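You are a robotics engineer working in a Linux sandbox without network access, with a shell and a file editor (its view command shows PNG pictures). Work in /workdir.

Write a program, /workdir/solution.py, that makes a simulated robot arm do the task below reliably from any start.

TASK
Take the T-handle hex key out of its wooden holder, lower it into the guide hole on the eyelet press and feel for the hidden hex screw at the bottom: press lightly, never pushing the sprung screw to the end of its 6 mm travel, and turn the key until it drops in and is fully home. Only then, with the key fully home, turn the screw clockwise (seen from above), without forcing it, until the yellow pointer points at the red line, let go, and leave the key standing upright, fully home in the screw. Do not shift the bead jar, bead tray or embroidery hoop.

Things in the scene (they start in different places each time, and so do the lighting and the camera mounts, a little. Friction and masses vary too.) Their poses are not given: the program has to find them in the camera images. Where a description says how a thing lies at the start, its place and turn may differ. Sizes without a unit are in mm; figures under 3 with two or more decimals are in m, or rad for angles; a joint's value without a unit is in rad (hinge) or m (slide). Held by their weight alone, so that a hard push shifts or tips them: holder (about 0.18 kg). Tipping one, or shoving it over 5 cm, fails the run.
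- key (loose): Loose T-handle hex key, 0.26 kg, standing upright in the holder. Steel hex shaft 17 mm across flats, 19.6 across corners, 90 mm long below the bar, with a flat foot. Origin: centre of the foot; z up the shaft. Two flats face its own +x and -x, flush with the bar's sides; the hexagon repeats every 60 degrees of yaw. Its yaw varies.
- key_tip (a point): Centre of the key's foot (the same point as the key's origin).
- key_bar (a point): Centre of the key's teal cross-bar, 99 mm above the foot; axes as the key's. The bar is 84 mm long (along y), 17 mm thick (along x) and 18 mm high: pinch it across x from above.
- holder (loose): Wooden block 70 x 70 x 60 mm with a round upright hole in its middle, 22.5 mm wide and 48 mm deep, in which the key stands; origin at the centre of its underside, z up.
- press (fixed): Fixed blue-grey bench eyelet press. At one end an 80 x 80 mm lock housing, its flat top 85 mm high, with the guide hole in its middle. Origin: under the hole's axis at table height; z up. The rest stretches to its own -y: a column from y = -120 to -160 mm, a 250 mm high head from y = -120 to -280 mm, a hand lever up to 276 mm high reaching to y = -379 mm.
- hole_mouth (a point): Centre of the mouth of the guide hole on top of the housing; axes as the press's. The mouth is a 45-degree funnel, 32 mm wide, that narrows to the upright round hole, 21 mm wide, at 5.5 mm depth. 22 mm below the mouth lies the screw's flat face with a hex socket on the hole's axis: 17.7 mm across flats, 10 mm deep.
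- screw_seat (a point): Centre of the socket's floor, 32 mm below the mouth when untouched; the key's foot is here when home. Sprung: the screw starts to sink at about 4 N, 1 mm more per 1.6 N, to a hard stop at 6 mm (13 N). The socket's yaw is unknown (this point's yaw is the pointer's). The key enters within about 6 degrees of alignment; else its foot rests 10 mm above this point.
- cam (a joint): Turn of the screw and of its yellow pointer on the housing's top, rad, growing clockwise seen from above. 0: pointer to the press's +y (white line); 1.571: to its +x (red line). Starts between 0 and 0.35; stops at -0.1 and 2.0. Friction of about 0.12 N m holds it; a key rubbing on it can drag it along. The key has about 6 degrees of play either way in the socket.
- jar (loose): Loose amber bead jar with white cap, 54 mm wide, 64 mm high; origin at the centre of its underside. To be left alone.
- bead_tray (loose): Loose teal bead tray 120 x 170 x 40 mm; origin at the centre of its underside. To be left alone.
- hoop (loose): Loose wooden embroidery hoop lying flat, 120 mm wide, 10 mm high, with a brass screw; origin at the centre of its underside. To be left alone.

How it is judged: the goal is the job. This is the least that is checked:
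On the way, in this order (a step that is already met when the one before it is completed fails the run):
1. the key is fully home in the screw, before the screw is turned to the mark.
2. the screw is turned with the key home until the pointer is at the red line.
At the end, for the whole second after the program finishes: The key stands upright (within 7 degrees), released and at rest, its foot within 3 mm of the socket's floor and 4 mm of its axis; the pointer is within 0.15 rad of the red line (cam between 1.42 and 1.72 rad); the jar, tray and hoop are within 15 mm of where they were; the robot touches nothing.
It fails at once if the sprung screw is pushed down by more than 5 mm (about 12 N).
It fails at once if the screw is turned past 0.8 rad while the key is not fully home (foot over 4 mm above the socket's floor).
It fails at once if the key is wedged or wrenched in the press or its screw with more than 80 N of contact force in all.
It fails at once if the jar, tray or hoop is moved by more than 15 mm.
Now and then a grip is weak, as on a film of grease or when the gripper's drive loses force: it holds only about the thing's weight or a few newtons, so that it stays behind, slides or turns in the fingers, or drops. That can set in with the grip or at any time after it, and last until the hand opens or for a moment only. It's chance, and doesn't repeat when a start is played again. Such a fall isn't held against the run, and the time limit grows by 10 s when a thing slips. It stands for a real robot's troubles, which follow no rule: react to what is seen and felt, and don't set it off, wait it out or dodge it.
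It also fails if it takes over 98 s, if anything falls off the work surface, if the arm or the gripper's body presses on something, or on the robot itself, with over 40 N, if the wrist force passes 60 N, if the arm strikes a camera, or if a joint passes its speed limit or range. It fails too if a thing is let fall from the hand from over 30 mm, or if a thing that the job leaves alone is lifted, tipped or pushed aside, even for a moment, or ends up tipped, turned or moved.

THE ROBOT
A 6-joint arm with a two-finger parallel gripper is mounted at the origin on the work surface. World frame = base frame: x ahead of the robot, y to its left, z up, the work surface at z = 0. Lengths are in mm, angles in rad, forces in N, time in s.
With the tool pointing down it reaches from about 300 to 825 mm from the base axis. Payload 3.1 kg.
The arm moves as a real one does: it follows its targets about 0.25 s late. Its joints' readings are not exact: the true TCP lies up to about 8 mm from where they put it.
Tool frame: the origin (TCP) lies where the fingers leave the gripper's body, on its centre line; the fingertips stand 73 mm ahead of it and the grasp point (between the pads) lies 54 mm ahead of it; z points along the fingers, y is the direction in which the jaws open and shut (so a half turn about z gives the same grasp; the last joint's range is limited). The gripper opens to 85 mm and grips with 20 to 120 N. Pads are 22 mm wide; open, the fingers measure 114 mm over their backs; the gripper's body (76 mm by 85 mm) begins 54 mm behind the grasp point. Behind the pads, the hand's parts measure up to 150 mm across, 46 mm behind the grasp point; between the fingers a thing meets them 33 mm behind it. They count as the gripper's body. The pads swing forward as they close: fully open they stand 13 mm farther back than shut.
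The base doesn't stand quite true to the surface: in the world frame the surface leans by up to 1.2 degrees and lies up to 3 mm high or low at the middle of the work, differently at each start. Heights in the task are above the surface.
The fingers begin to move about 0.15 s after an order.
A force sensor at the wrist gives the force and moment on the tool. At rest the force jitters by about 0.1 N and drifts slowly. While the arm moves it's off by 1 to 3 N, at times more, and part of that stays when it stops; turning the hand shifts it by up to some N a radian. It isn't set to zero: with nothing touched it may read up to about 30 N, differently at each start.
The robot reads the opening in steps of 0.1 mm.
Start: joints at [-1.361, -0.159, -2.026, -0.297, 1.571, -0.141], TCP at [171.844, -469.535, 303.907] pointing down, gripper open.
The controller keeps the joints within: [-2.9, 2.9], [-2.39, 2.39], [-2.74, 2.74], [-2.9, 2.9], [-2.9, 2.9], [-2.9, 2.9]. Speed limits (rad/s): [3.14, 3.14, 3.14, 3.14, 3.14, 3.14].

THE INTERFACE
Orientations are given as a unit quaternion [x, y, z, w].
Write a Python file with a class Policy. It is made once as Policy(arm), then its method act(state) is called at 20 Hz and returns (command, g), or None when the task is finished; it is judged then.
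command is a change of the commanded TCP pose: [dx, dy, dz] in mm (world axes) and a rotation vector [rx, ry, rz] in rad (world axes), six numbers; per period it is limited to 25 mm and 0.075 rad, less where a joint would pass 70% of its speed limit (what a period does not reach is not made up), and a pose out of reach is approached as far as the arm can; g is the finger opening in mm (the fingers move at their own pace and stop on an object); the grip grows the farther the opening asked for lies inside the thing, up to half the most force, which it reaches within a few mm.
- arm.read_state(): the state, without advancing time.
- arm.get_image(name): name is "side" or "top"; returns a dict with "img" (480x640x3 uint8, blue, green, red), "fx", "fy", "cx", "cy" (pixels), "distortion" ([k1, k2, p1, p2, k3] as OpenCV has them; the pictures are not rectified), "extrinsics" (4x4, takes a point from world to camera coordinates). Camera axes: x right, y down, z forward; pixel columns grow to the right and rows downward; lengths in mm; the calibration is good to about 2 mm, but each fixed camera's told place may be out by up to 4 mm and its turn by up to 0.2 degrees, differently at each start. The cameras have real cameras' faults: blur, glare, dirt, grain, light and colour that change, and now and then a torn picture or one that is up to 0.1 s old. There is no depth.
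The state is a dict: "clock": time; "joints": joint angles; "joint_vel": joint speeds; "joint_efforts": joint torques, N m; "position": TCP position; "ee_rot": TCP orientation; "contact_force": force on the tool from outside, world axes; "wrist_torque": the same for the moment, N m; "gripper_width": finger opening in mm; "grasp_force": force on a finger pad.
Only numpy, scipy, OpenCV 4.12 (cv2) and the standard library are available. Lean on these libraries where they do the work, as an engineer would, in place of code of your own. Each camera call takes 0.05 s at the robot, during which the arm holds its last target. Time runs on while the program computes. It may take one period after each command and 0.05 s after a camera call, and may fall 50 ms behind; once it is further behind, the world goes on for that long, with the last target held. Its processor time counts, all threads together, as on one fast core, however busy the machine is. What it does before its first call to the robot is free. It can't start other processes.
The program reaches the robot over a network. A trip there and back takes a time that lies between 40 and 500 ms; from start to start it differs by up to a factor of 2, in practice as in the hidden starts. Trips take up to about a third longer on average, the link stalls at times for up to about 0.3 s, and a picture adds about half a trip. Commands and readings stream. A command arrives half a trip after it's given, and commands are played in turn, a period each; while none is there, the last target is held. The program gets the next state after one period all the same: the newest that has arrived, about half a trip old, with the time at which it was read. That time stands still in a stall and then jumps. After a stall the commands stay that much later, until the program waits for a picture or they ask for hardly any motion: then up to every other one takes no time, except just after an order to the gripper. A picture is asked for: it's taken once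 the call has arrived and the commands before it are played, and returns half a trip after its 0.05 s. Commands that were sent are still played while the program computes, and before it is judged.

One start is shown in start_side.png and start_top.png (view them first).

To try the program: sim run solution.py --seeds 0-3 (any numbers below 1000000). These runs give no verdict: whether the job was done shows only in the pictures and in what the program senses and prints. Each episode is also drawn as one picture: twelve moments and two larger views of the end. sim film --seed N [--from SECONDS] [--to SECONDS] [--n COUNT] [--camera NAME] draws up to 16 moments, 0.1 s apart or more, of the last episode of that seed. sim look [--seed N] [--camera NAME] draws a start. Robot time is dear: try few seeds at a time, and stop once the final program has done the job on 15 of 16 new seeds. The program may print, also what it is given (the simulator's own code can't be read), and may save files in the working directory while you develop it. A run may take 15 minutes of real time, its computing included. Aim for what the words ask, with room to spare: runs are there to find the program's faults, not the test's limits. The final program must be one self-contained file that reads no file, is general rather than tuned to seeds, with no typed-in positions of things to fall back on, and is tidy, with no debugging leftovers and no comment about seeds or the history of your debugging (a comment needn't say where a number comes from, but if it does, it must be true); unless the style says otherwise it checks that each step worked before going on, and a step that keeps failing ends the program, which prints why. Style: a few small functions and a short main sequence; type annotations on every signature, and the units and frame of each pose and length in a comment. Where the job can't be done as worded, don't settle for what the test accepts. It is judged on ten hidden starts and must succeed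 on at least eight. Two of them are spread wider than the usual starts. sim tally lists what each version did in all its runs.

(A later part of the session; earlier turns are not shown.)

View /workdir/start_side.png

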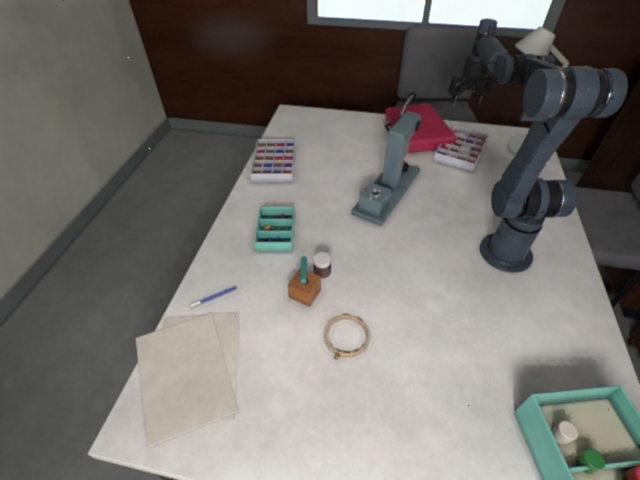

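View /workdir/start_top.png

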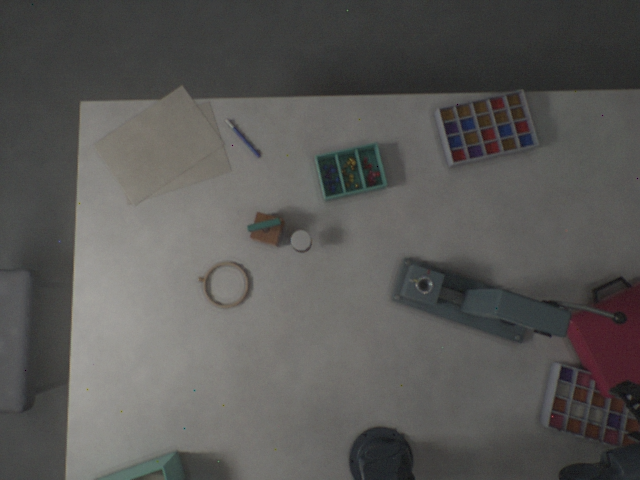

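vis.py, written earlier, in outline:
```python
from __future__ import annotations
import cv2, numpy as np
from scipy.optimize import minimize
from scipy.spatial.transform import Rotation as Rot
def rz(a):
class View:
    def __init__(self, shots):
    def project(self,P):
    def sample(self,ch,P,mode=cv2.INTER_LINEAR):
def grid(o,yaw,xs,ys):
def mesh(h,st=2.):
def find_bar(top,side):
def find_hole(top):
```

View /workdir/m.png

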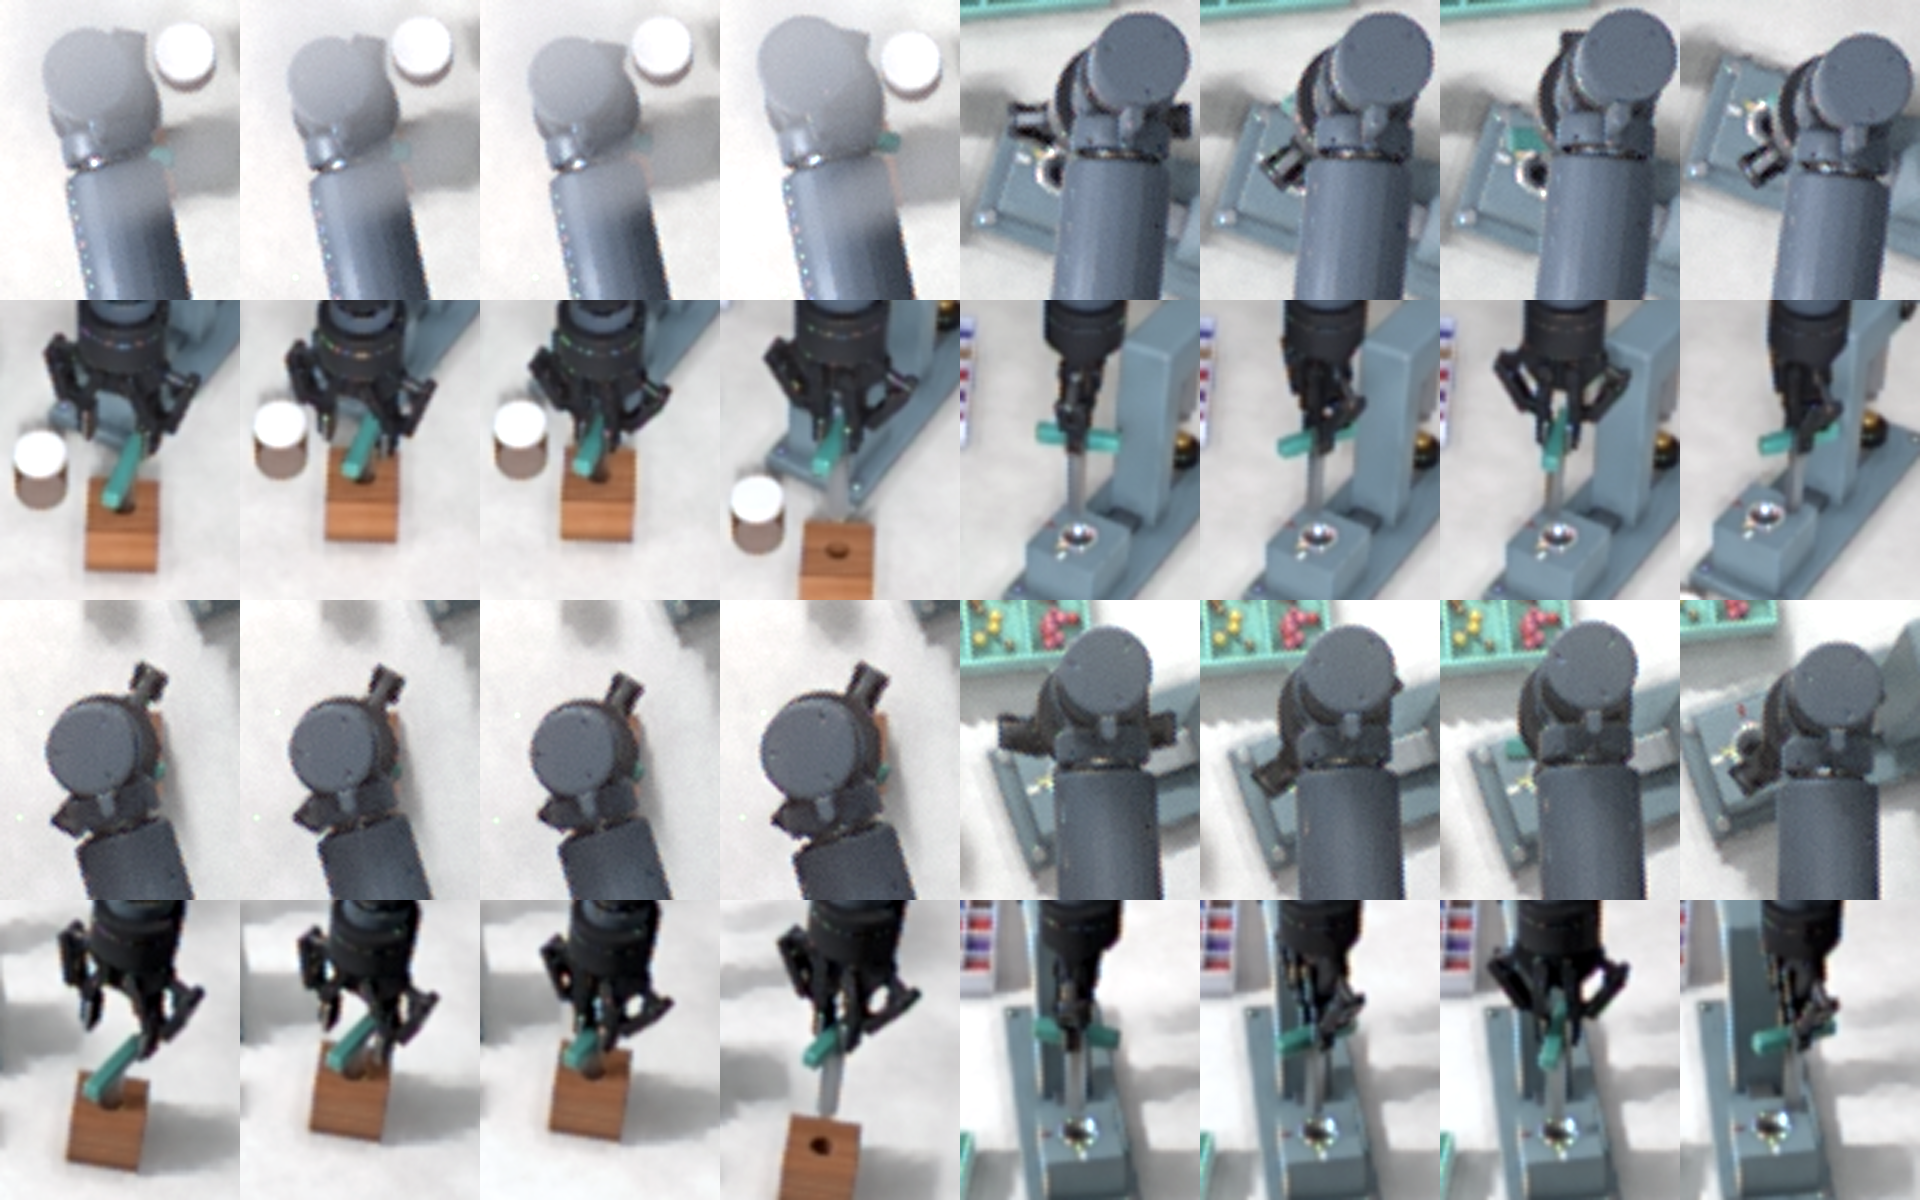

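```bash
cd /workdir; cat > v3.py <<'E'
import pickle,glob,sys
from vis import *
np.set_printoptions(precision=2,suppress=True,linewidth=200)
f=sorted(glob.glob('d/e_*'))[0]
log,pics=pickle.load(open(f,'rb'))
def show(t0,t1,k):
    L=[l for l in log if t0<=l[1]['clock']<=t1];j0=L[0][1]['joints']
    for tag,st,p,R,g in L[::k]:
        print(tag,'%.2f'%st['clock'],'%.2f'%p[2],st['position'],(st['joints']-j0)*1000,st['joint_efforts'],st['contact_force'])
    print()
show(8.5,10.8,4);show(12.5,16,3);show(28,31.5,4);show(36.3,43,5)
E
python3 v3.py
```

```text
down 8.53 187.21 [539.33 191.1  209.69] [0. 0. 0. 0. 0. 0.] [  2.29 -12.76   9.87  -7.24  -0.15   0.67] [ 2.81  4.77 -7.88]
down 8.73 177.39 [539.33 191.09 201.72] [ -0.01  14.18  -9.4  -23.35   0.    -0.01] [  1.5  -13.03   9.76  -7.26  -0.2    0.62] [ 3.5   4.51 -7.12]
down 8.93 169.95 [539.33 191.09 192.11] [ -0.01  32.05 -20.12 -51.81  -0.01  -0.01] [  0.69 -13.37   9.65  -7.29  -0.22   0.6 ] [ 1.75  4.39 -7.35]
down 9.13 167.00 [539.31 191.09 182.85] [ -0.01  49.96 -29.8  -79.34  -0.01  -0.  ] [ -0.07 -13.71   9.51  -7.32  -0.29   0.55] [ 3.1   4.1  -7.27]
down 9.33 167.00 [539.28 191.08 176.02] [ -0.01  63.59 -36.55 -99.69  -0.01  -0.  ] [ -0.87 -14.08   9.42  -7.31  -0.34   0.56] [ 3.15  4.34 -8.02]
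down 9.53 167.00 [539.3  191.09 173.22] [  -0.01   69.41  -39.3  -108.56   -0.     -0.  ] [ -1.65 -13.93   9.28  -7.27  -0.41   0.49] [ 3.04  4.34 -7.95]
down 9.73 167.00 [539.32 191.09 172.54] [  -0.01   70.85  -39.98 -110.84   -0.01   -0.01] [ -2.4  -13.82   9.23  -7.28  -0.46   0.5 ] [ 2.8   4.32 -7.74]
down 9.93 167.00 [539.31 191.09 172.35] [  -0.01   71.2   -40.16 -111.31   -0.      0.  ] [ -3.2  -13.79   9.19  -7.26  -0.53   0.46] [ 2.69  4.36 -7.71]
down 10.13 167.00 [539.29 191.09 172.29] [  -0.01   71.29  -40.22 -111.38    0.     -0.01] [ -4.   -13.8    9.19  -7.25  -0.59   0.43] [ 2.91  4.21 -7.68]
close 10.78 167.00 [539.46 190.57 172.25] [  -0.96   71.33  -40.24 -111.38   -0.01   -0.01] [ -4.24 -13.79   9.2   -7.26  -0.76   0.34] [ 2.76  4.18 -7.57]

close 12.53 167.00 [539.7  190.42 172.59] [0. 0. 0. 0. 0. 0.] [ -4.29 -13.78   9.21  -6.92  -0.82   0.29] [ 3.22  4.42 -6.28]
lift 13.09 167.71 [539.71 190.41 172.59] [-0.01 -0.   -0.   -0.   -0.    0.02] [ -4.29 -13.79   9.19  -6.91  -0.84   0.32] [ 3.22  4.48 -6.24]
lift 13.24 171.21 [539.7  190.41 172.58] [-0.    0.01 -0.    0.01 -0.    0.01] [ -4.27 -13.91   9.22  -6.88  -0.81   0.32] [ 3.26  4.41 -6.19]
lift 13.38 177.19 [539.7  190.42 172.58] [ 0.01  0.   -0.02 -0.   -0.    0.02] [ -4.13 -18.3   10.3   -5.32  -0.75   0.31] [ 3.31  4.45 -6.29]
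lift 13.54 185.16 [539.51 190.31 172.55] [-0.07 -0.49  0.31  2.27 -0.13  0.02] [ -3.76 -32.41  15.8   -0.51  -0.55   0.27] [ 4.79  5.07 -4.54]
lift 13.68 194.61 [536.95 189.82 172.79] [ 0.01 -7.64 -0.55 18.89  0.1   0.  ] [ -3.4  -36.4   27.36  -2.2   -0.37   0.26] [  3.62   4.55 -11.09]
lift 13.84 205.06 [537.74 190.13 181.49] [  0.04 -23.06   8.28  39.87   0.79   0.01] [ -3.06 -35.45  26.03  -2.08  -0.25   0.24] [  2.21   3.96 -10.37]
lift 13.99 216.00 [538.7  190.36 191.96] [  0.02 -40.91  19.48  64.9    0.96   0.01] [ -2.72 -35.69  27.06  -2.31  -0.31   0.21] [ 1.65  4.41 -9.8 ]
lift 14.14 226.94 [539.2  190.49 202.65] [  0.04 -59.42  31.68  93.48   0.98   0.01] [ -2.44 -35.32  27.32  -2.31  -0.35   0.23] [  2.49   5.01 -11.24]
lift 14.29 237.39 [539.42 190.54 213.5 ] [  0.04 -77.96  45.01 124.49   0.98   0.  ] [ -2.09 -34.98  27.67  -2.29  -0.38   0.2 ] [  2.64   4.75 -10.54]
lift 14.44 246.84 [539.62 190.56 224.6 ] [  0.01 -95.96  59.56 156.28   0.97  -0.  ] [ -1.78 -34.44  27.62  -2.15  -0.46   0.18] [  2.87   4.82 -11.94]
lift 14.59 254.81 [539.61 190.57 235.23] [   0.04 -112.6    74.45  187.83    0.97    0.01] [ -1.45 -34.19  27.98  -2.19  -0.5    0.17] [  3.11   4.73 -10.98]
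lift 14.74 260.79 [539.6  190.57 245.18] [   0.04 -127.29   89.19  217.3     0.98    0.  ] [ -1.15 -33.9   28.15  -2.2   -0.53   0.16] [  2.58   4.1  -10.94]
lift 14.88 264.29 [539.58 190.55 253.55] [   0.01 -138.99  102.15  242.      0.96    0.02] [ -0.83 -33.63  28.33  -2.16  -0.58   0.13] [  2.39   3.65 -11.48]
lift 15.04 265.00 [539.55 190.56 261.21] [   0.03 -149.15  114.46  264.46    0.97    0.  ] [ -0.48 -33.4   28.44  -2.18  -0.64   0.11] [  2.26   4.3  -10.82]
lift 15.19 265.00 [539.52 190.55 266.28] [   0.03 -155.63  122.84  279.32    0.97    0.01] [ -0.15 -33.21  28.49  -2.18  -0.66   0.09] [  3.26   4.68 -10.49]
lift 15.34 265.00 [539.48 190.54 268.82] [   0.03 -158.83  127.16  287.02    0.97    0.  ] [  0.18 -33.32  28.63  -2.2   -0.72   0.09] [  2.6    4.35 -11.05]
lift 15.50 265.00 [539.44 190.53 269.7 ] [   0.02 -159.96  128.77  290.02    0.98    0.01] [  0.52 -33.51  28.82  -2.21  -0.76   0.05] [  2.9    4.27 -10.82]
lift 15.64 265.00 [539.45 190.53 270.01] [   0.03 -160.32  129.29  290.85    0.97    0.01] [  0.83 -33.53  28.85  -2.21  -0.82   0.05] [  2.97   4.26 -10.94]
lift 15.79 265.00 [539.46 190.54 270.14] [   0.03 -160.47  129.49  291.13    0.97    0.01] [  1.16 -33.56  28.89  -2.22  -0.86   0.04] [  3.07   4.49 -11.  ]
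lift 15.94 265.00 [539.47 190.54 270.21] [   0.03 -160.52  129.57  291.2     0.97    0.01] [  1.49 -33.56  28.89  -2.23  -0.9    0.01] [  2.87   4.54 -10.97]

pre 28.05 252.00 [549.49  -4.62 258.95] [0. 0. 0. 0. 0. 0.] [ -4.25 -31.2   12.23  -8.05  -0.8    0.94] [ 1.25  3.44 -9.76]
pre 28.24 252.00 [546.02  -5.58 257.63] [ -2.3   -8.35 -13.3   -5.74  -1.24  98.97] [ -4.25 -30.82  12.28  -8.06  -0.8    0.91] [  0.56   3.32 -11.43]
pre 28.42 252.00 [544.09  -6.18 257.09] [ -3.33 -13.33 -21.12 -10.05  -3.14 145.04] [ -4.23 -30.7   12.21  -8.05  -0.79   0.92] [  0.46   3.46 -10.23]
pre 28.42 252.00 [544.09  -6.18 257.09] [ -3.33 -13.33 -21.12 -10.05  -3.14 145.04] [ -4.23 -30.7   12.21  -8.05  -0.79   0.92] [  0.46   3.46 -10.23]
pre 28.84 252.00 [542.39  -6.46 257.3 ] [ -3.63 -18.92 -28.03 -14.13  -5.36 165.42] [ -4.26 -30.5   12.16  -8.02  -0.78   0.91] [  1.18   3.7  -10.84]
pre 29.03 252.00 [542.3   -6.48 257.29] [ -3.64 -19.21 -28.46 -14.46  -5.59 166.07] [ -4.26 -30.51  12.14  -8.02  -0.8    0.9 ] [  1.19   3.69 -10.72]
pre 29.24 252.00 [542.27  -6.5  257.28] [ -3.65 -19.27 -28.61 -14.6   -5.69 166.21] [ -4.27 -30.5   12.13  -8.04  -0.8    0.89] [  1.15   3.65 -10.77]
touch 29.44 251.90 [542.27  -6.5  257.27] [ -3.65 -19.28 -28.64 -14.65  -5.72 166.25] [ -4.27 -30.52  12.16  -8.02  -0.8    0.91] [  1.13   3.71 -10.88]
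touch 29.65 251.50 [542.26  -6.51 257.26] [ -3.65 -19.27 -28.67 -14.68  -5.75 166.25] [ -4.27 -30.48  12.14  -8.04  -0.82   0.89] [  1.24   3.71 -10.89]
touch 29.85 251.10 [542.26  -6.51 257.24] [ -3.65 -19.28 -28.9  -15.13  -5.75 166.25] [ -4.26 -29.56  12.13  -8.02  -0.81   0.89] [  1.33   3.85 -10.88]
touch 30.04 250.70 [542.25  -6.51 257.16] [ -3.65 -19.27 -29.41 -16.09  -5.75 166.26] [ -4.28 -27.52  12.12  -8.03  -0.82   0.91] [  1.11   3.6  -10.73]
touch 30.15 250.30 [542.24  -6.51 257.12] [ -3.65 -19.28 -29.75 -16.73  -5.74 166.26] [ -4.26 -25.97  12.13  -8.02  -0.8    0.91] [  1.07   3.58 -10.66]
touch 30.45 249.90 [542.22  -6.51 256.99] [ -3.66 -19.27 -30.67 -18.44  -5.74 166.25] [ -4.29 -20.23  12.15  -8.03  -0.81   0.9 ] [  1.21   3.64 -10.77]
touch 30.65 249.50 [542.22  -6.5  256.93] [ -3.65 -19.27 -31.13 -19.33  -5.74 166.26] [ -4.28 -15.35  12.13  -8.03  -0.82   0.9 ] [  1.28   3.73 -10.73]
touch 30.85 249.10 [542.21  -6.5  256.87] [ -3.65 -19.27 -31.71 -20.46  -5.75 166.26] [ -4.26 -11.05  12.13  -8.01  -0.79   0.92] [  1.22   3.79 -10.64]
touch 31.04 248.70 [542.22  -6.52 255.56] [ -3.67 -17.06 -32.39 -21.59  -5.75 166.25] [ -4.28 -11.53  12.11  -8.05  -0.81   0.91] [  1.16   3.55 -10.89]
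touch 31.24 248.30 [542.26  -6.52 254.77] [ -3.66 -15.69 -32.98 -22.84  -5.75 166.25] [ -4.28 -11.52  12.12  -8.04  -0.82   0.89] [  1.29   3.77 -10.82]
touch 31.44 247.90 [542.26  -6.51 254.25] [ -3.66 -14.88 -33.64 -24.09  -5.75 166.26] [ -4.28 -11.53  12.08  -8.05  -0.82   0.92] [  1.13   3.54 -10.54]

touch 36.30 238.20 [542.26  -6.51 244.53] [0. 0. 0. 0. 0. 0.] [ -4.3  -11.65  11.91  -8.04  -0.85   0.94] [  1.12   3.56 -10.64]
touch 36.54 237.70 [542.26  -6.51 244.06] [ 0.01  0.76 -0.74 -1.52  0.01  0.  ] [ -4.3  -11.67  11.88  -8.04  -0.86   0.92] [  1.08   3.59 -10.71]
touch 36.79 237.20 [542.27  -6.51 243.56] [ 0.    1.56 -1.5  -3.09  0.01 -0.  ] [ -4.29 -11.68  11.88  -8.03  -0.88   0.92] [  1.05   3.71 -10.68]
touch 37.04 236.70 [542.4   -6.52 243.39] [ 0.01  2.11 -1.99 -4.91  0.03  0.01] [ -4.3  -11.05  11.35  -7.78  -0.89   0.92] [ 0.88  3.47 -9.19]
hold 37.29 236.50 [542.56  -6.54 243.34] [ 0.02  2.55 -2.4  -6.8   0.02  0.01] [-4.34 -9.93 10.4  -7.32 -0.88  0.92] [ 0.31  3.66 -6.35]
hold 37.54 236.50 [542.72  -6.55 243.26] [ 0.04  3.02 -2.8  -8.67  0.05  0.  ] [-4.36 -8.29  9.02 -6.63 -0.89  0.95] [-0.38  3.58 -2.52]
hold 37.79 236.50 [542.8   -6.56 243.23] [ 0.05  3.24 -3.   -9.58  0.06 -0.  ] [-4.37 -7.69  8.62 -6.49 -0.88  0.92] [-1.07  3.92 -0.89]
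hold 38.04 236.50 [542.83  -6.57 243.23] [ 0.04  3.32 -2.99 -9.76  0.01  0.  ] [-4.36 -7.75  8.5  -6.46 -0.9   0.93] [-0.78  3.83 -1.1 ]
hold 38.29 236.50 [542.83  -6.57 243.24] [ 0.03  3.32 -2.99 -9.76  0.03 -0.  ] [-4.39 -7.73  8.48 -6.47 -0.89  0.93] [-0.71  3.91 -1.11]
hold 38.54 236.50 [542.83  -6.58 243.24] [ 0.03  3.32 -2.99 -9.76  0.03  0.  ] [-4.37 -7.75  8.5  -6.49 -0.89  0.92] [-0.64  3.71 -1.17]
back 39.18 236.77 [542.83  -6.58 243.23] [ 0.03  3.32 -3.   -9.76  0.01  0.01] [-4.37 -7.76  8.48 -6.48 -0.9   0.94] [-0.75  3.74 -1.06]
back 39.45 237.23 [542.83  -6.57 243.24] [ 0.03  3.32 -2.99 -9.76  0.02 -0.  ] [-4.39 -8.5   8.94 -6.11 -0.9   0.93] [-0.83  3.75 -1.13]
back 39.68 237.68 [542.83  -6.57 243.24] [ 0.03  3.32 -2.99 -9.77  0.03  0.  ] [-4.35 -9.99  9.88 -5.21 -0.88  0.94] [-0.66  3.82 -0.97]
back 39.94 238.14 [542.84  -6.57 243.24] [ 0.03  3.32 -2.98 -9.77  0.03 -0.01] [ -4.38 -11.74  11.05  -4.05  -0.89   0.93] [-0.68  3.86 -1.19]
back 40.19 238.59 [542.83  -6.57 243.23] [ 0.03  3.31 -3.   -9.76  0.03 -0.  ] [ -4.38 -13.48  12.25  -2.86  -0.92   0.9 ] [-0.6   3.76 -1.03]
back 40.44 239.05 [542.83  -6.57 243.24] [ 0.03  3.31 -2.99 -9.76  0.03 -0.  ] [ -4.38 -15.22  13.41  -1.69  -0.91   0.92] [-0.74  3.67 -1.16]
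back 40.69 239.50 [542.83  -6.57 243.24] [ 0.04  3.32 -2.99 -9.77  0.03  0.  ] [ -4.36 -16.93  14.62  -0.54  -0.9    0.92] [-0.76  3.77 -1.02]
back 40.94 239.95 [542.74  -6.6  243.22] [-0.01  3.17 -2.75 -8.7  -0.05 -0.  ] [ -4.35 -18.62  15.76  -0.52  -0.9    0.94] [-0.04  3.51  0.35]
back 41.19 240.41 [542.67  -6.6  243.2 ] [-0.03  3.05 -2.59 -7.92 -0.08 -0.  ] [ -4.35 -20.31  16.93  -0.18  -0.91   0.93] [0.58 3.28 1.46]
back 41.43 240.50 [542.6   -6.62 243.18] [-0.06  2.94 -2.42 -7.14 -0.19  0.01] [ -4.36 -21.93  18.07   0.18  -0.91   0.9 ] [1.2  3.28 2.44]
back 41.69 240.50 [542.55  -6.63 243.18] [-0.06  2.85 -2.3  -6.59 -0.27 -0.  ] [ -4.37 -22.78  18.72   0.42  -0.91   0.94] [1.39 3.21 3.47]
back 41.94 240.50 [542.54  -6.63 243.17] [-0.06  2.84 -2.28 -6.49 -0.3  -0.01] [ -4.35 -22.89  18.83   0.47  -0.91   0.94] [1.55 3.12 3.51]
back 42.18 240.50 [542.54  -6.63 243.18] [-0.05  2.83 -2.28 -6.47 -0.3   0.01] [ -4.37 -22.9   18.88   0.48  -0.91   0.96] [1.5  3.17 3.62]
```

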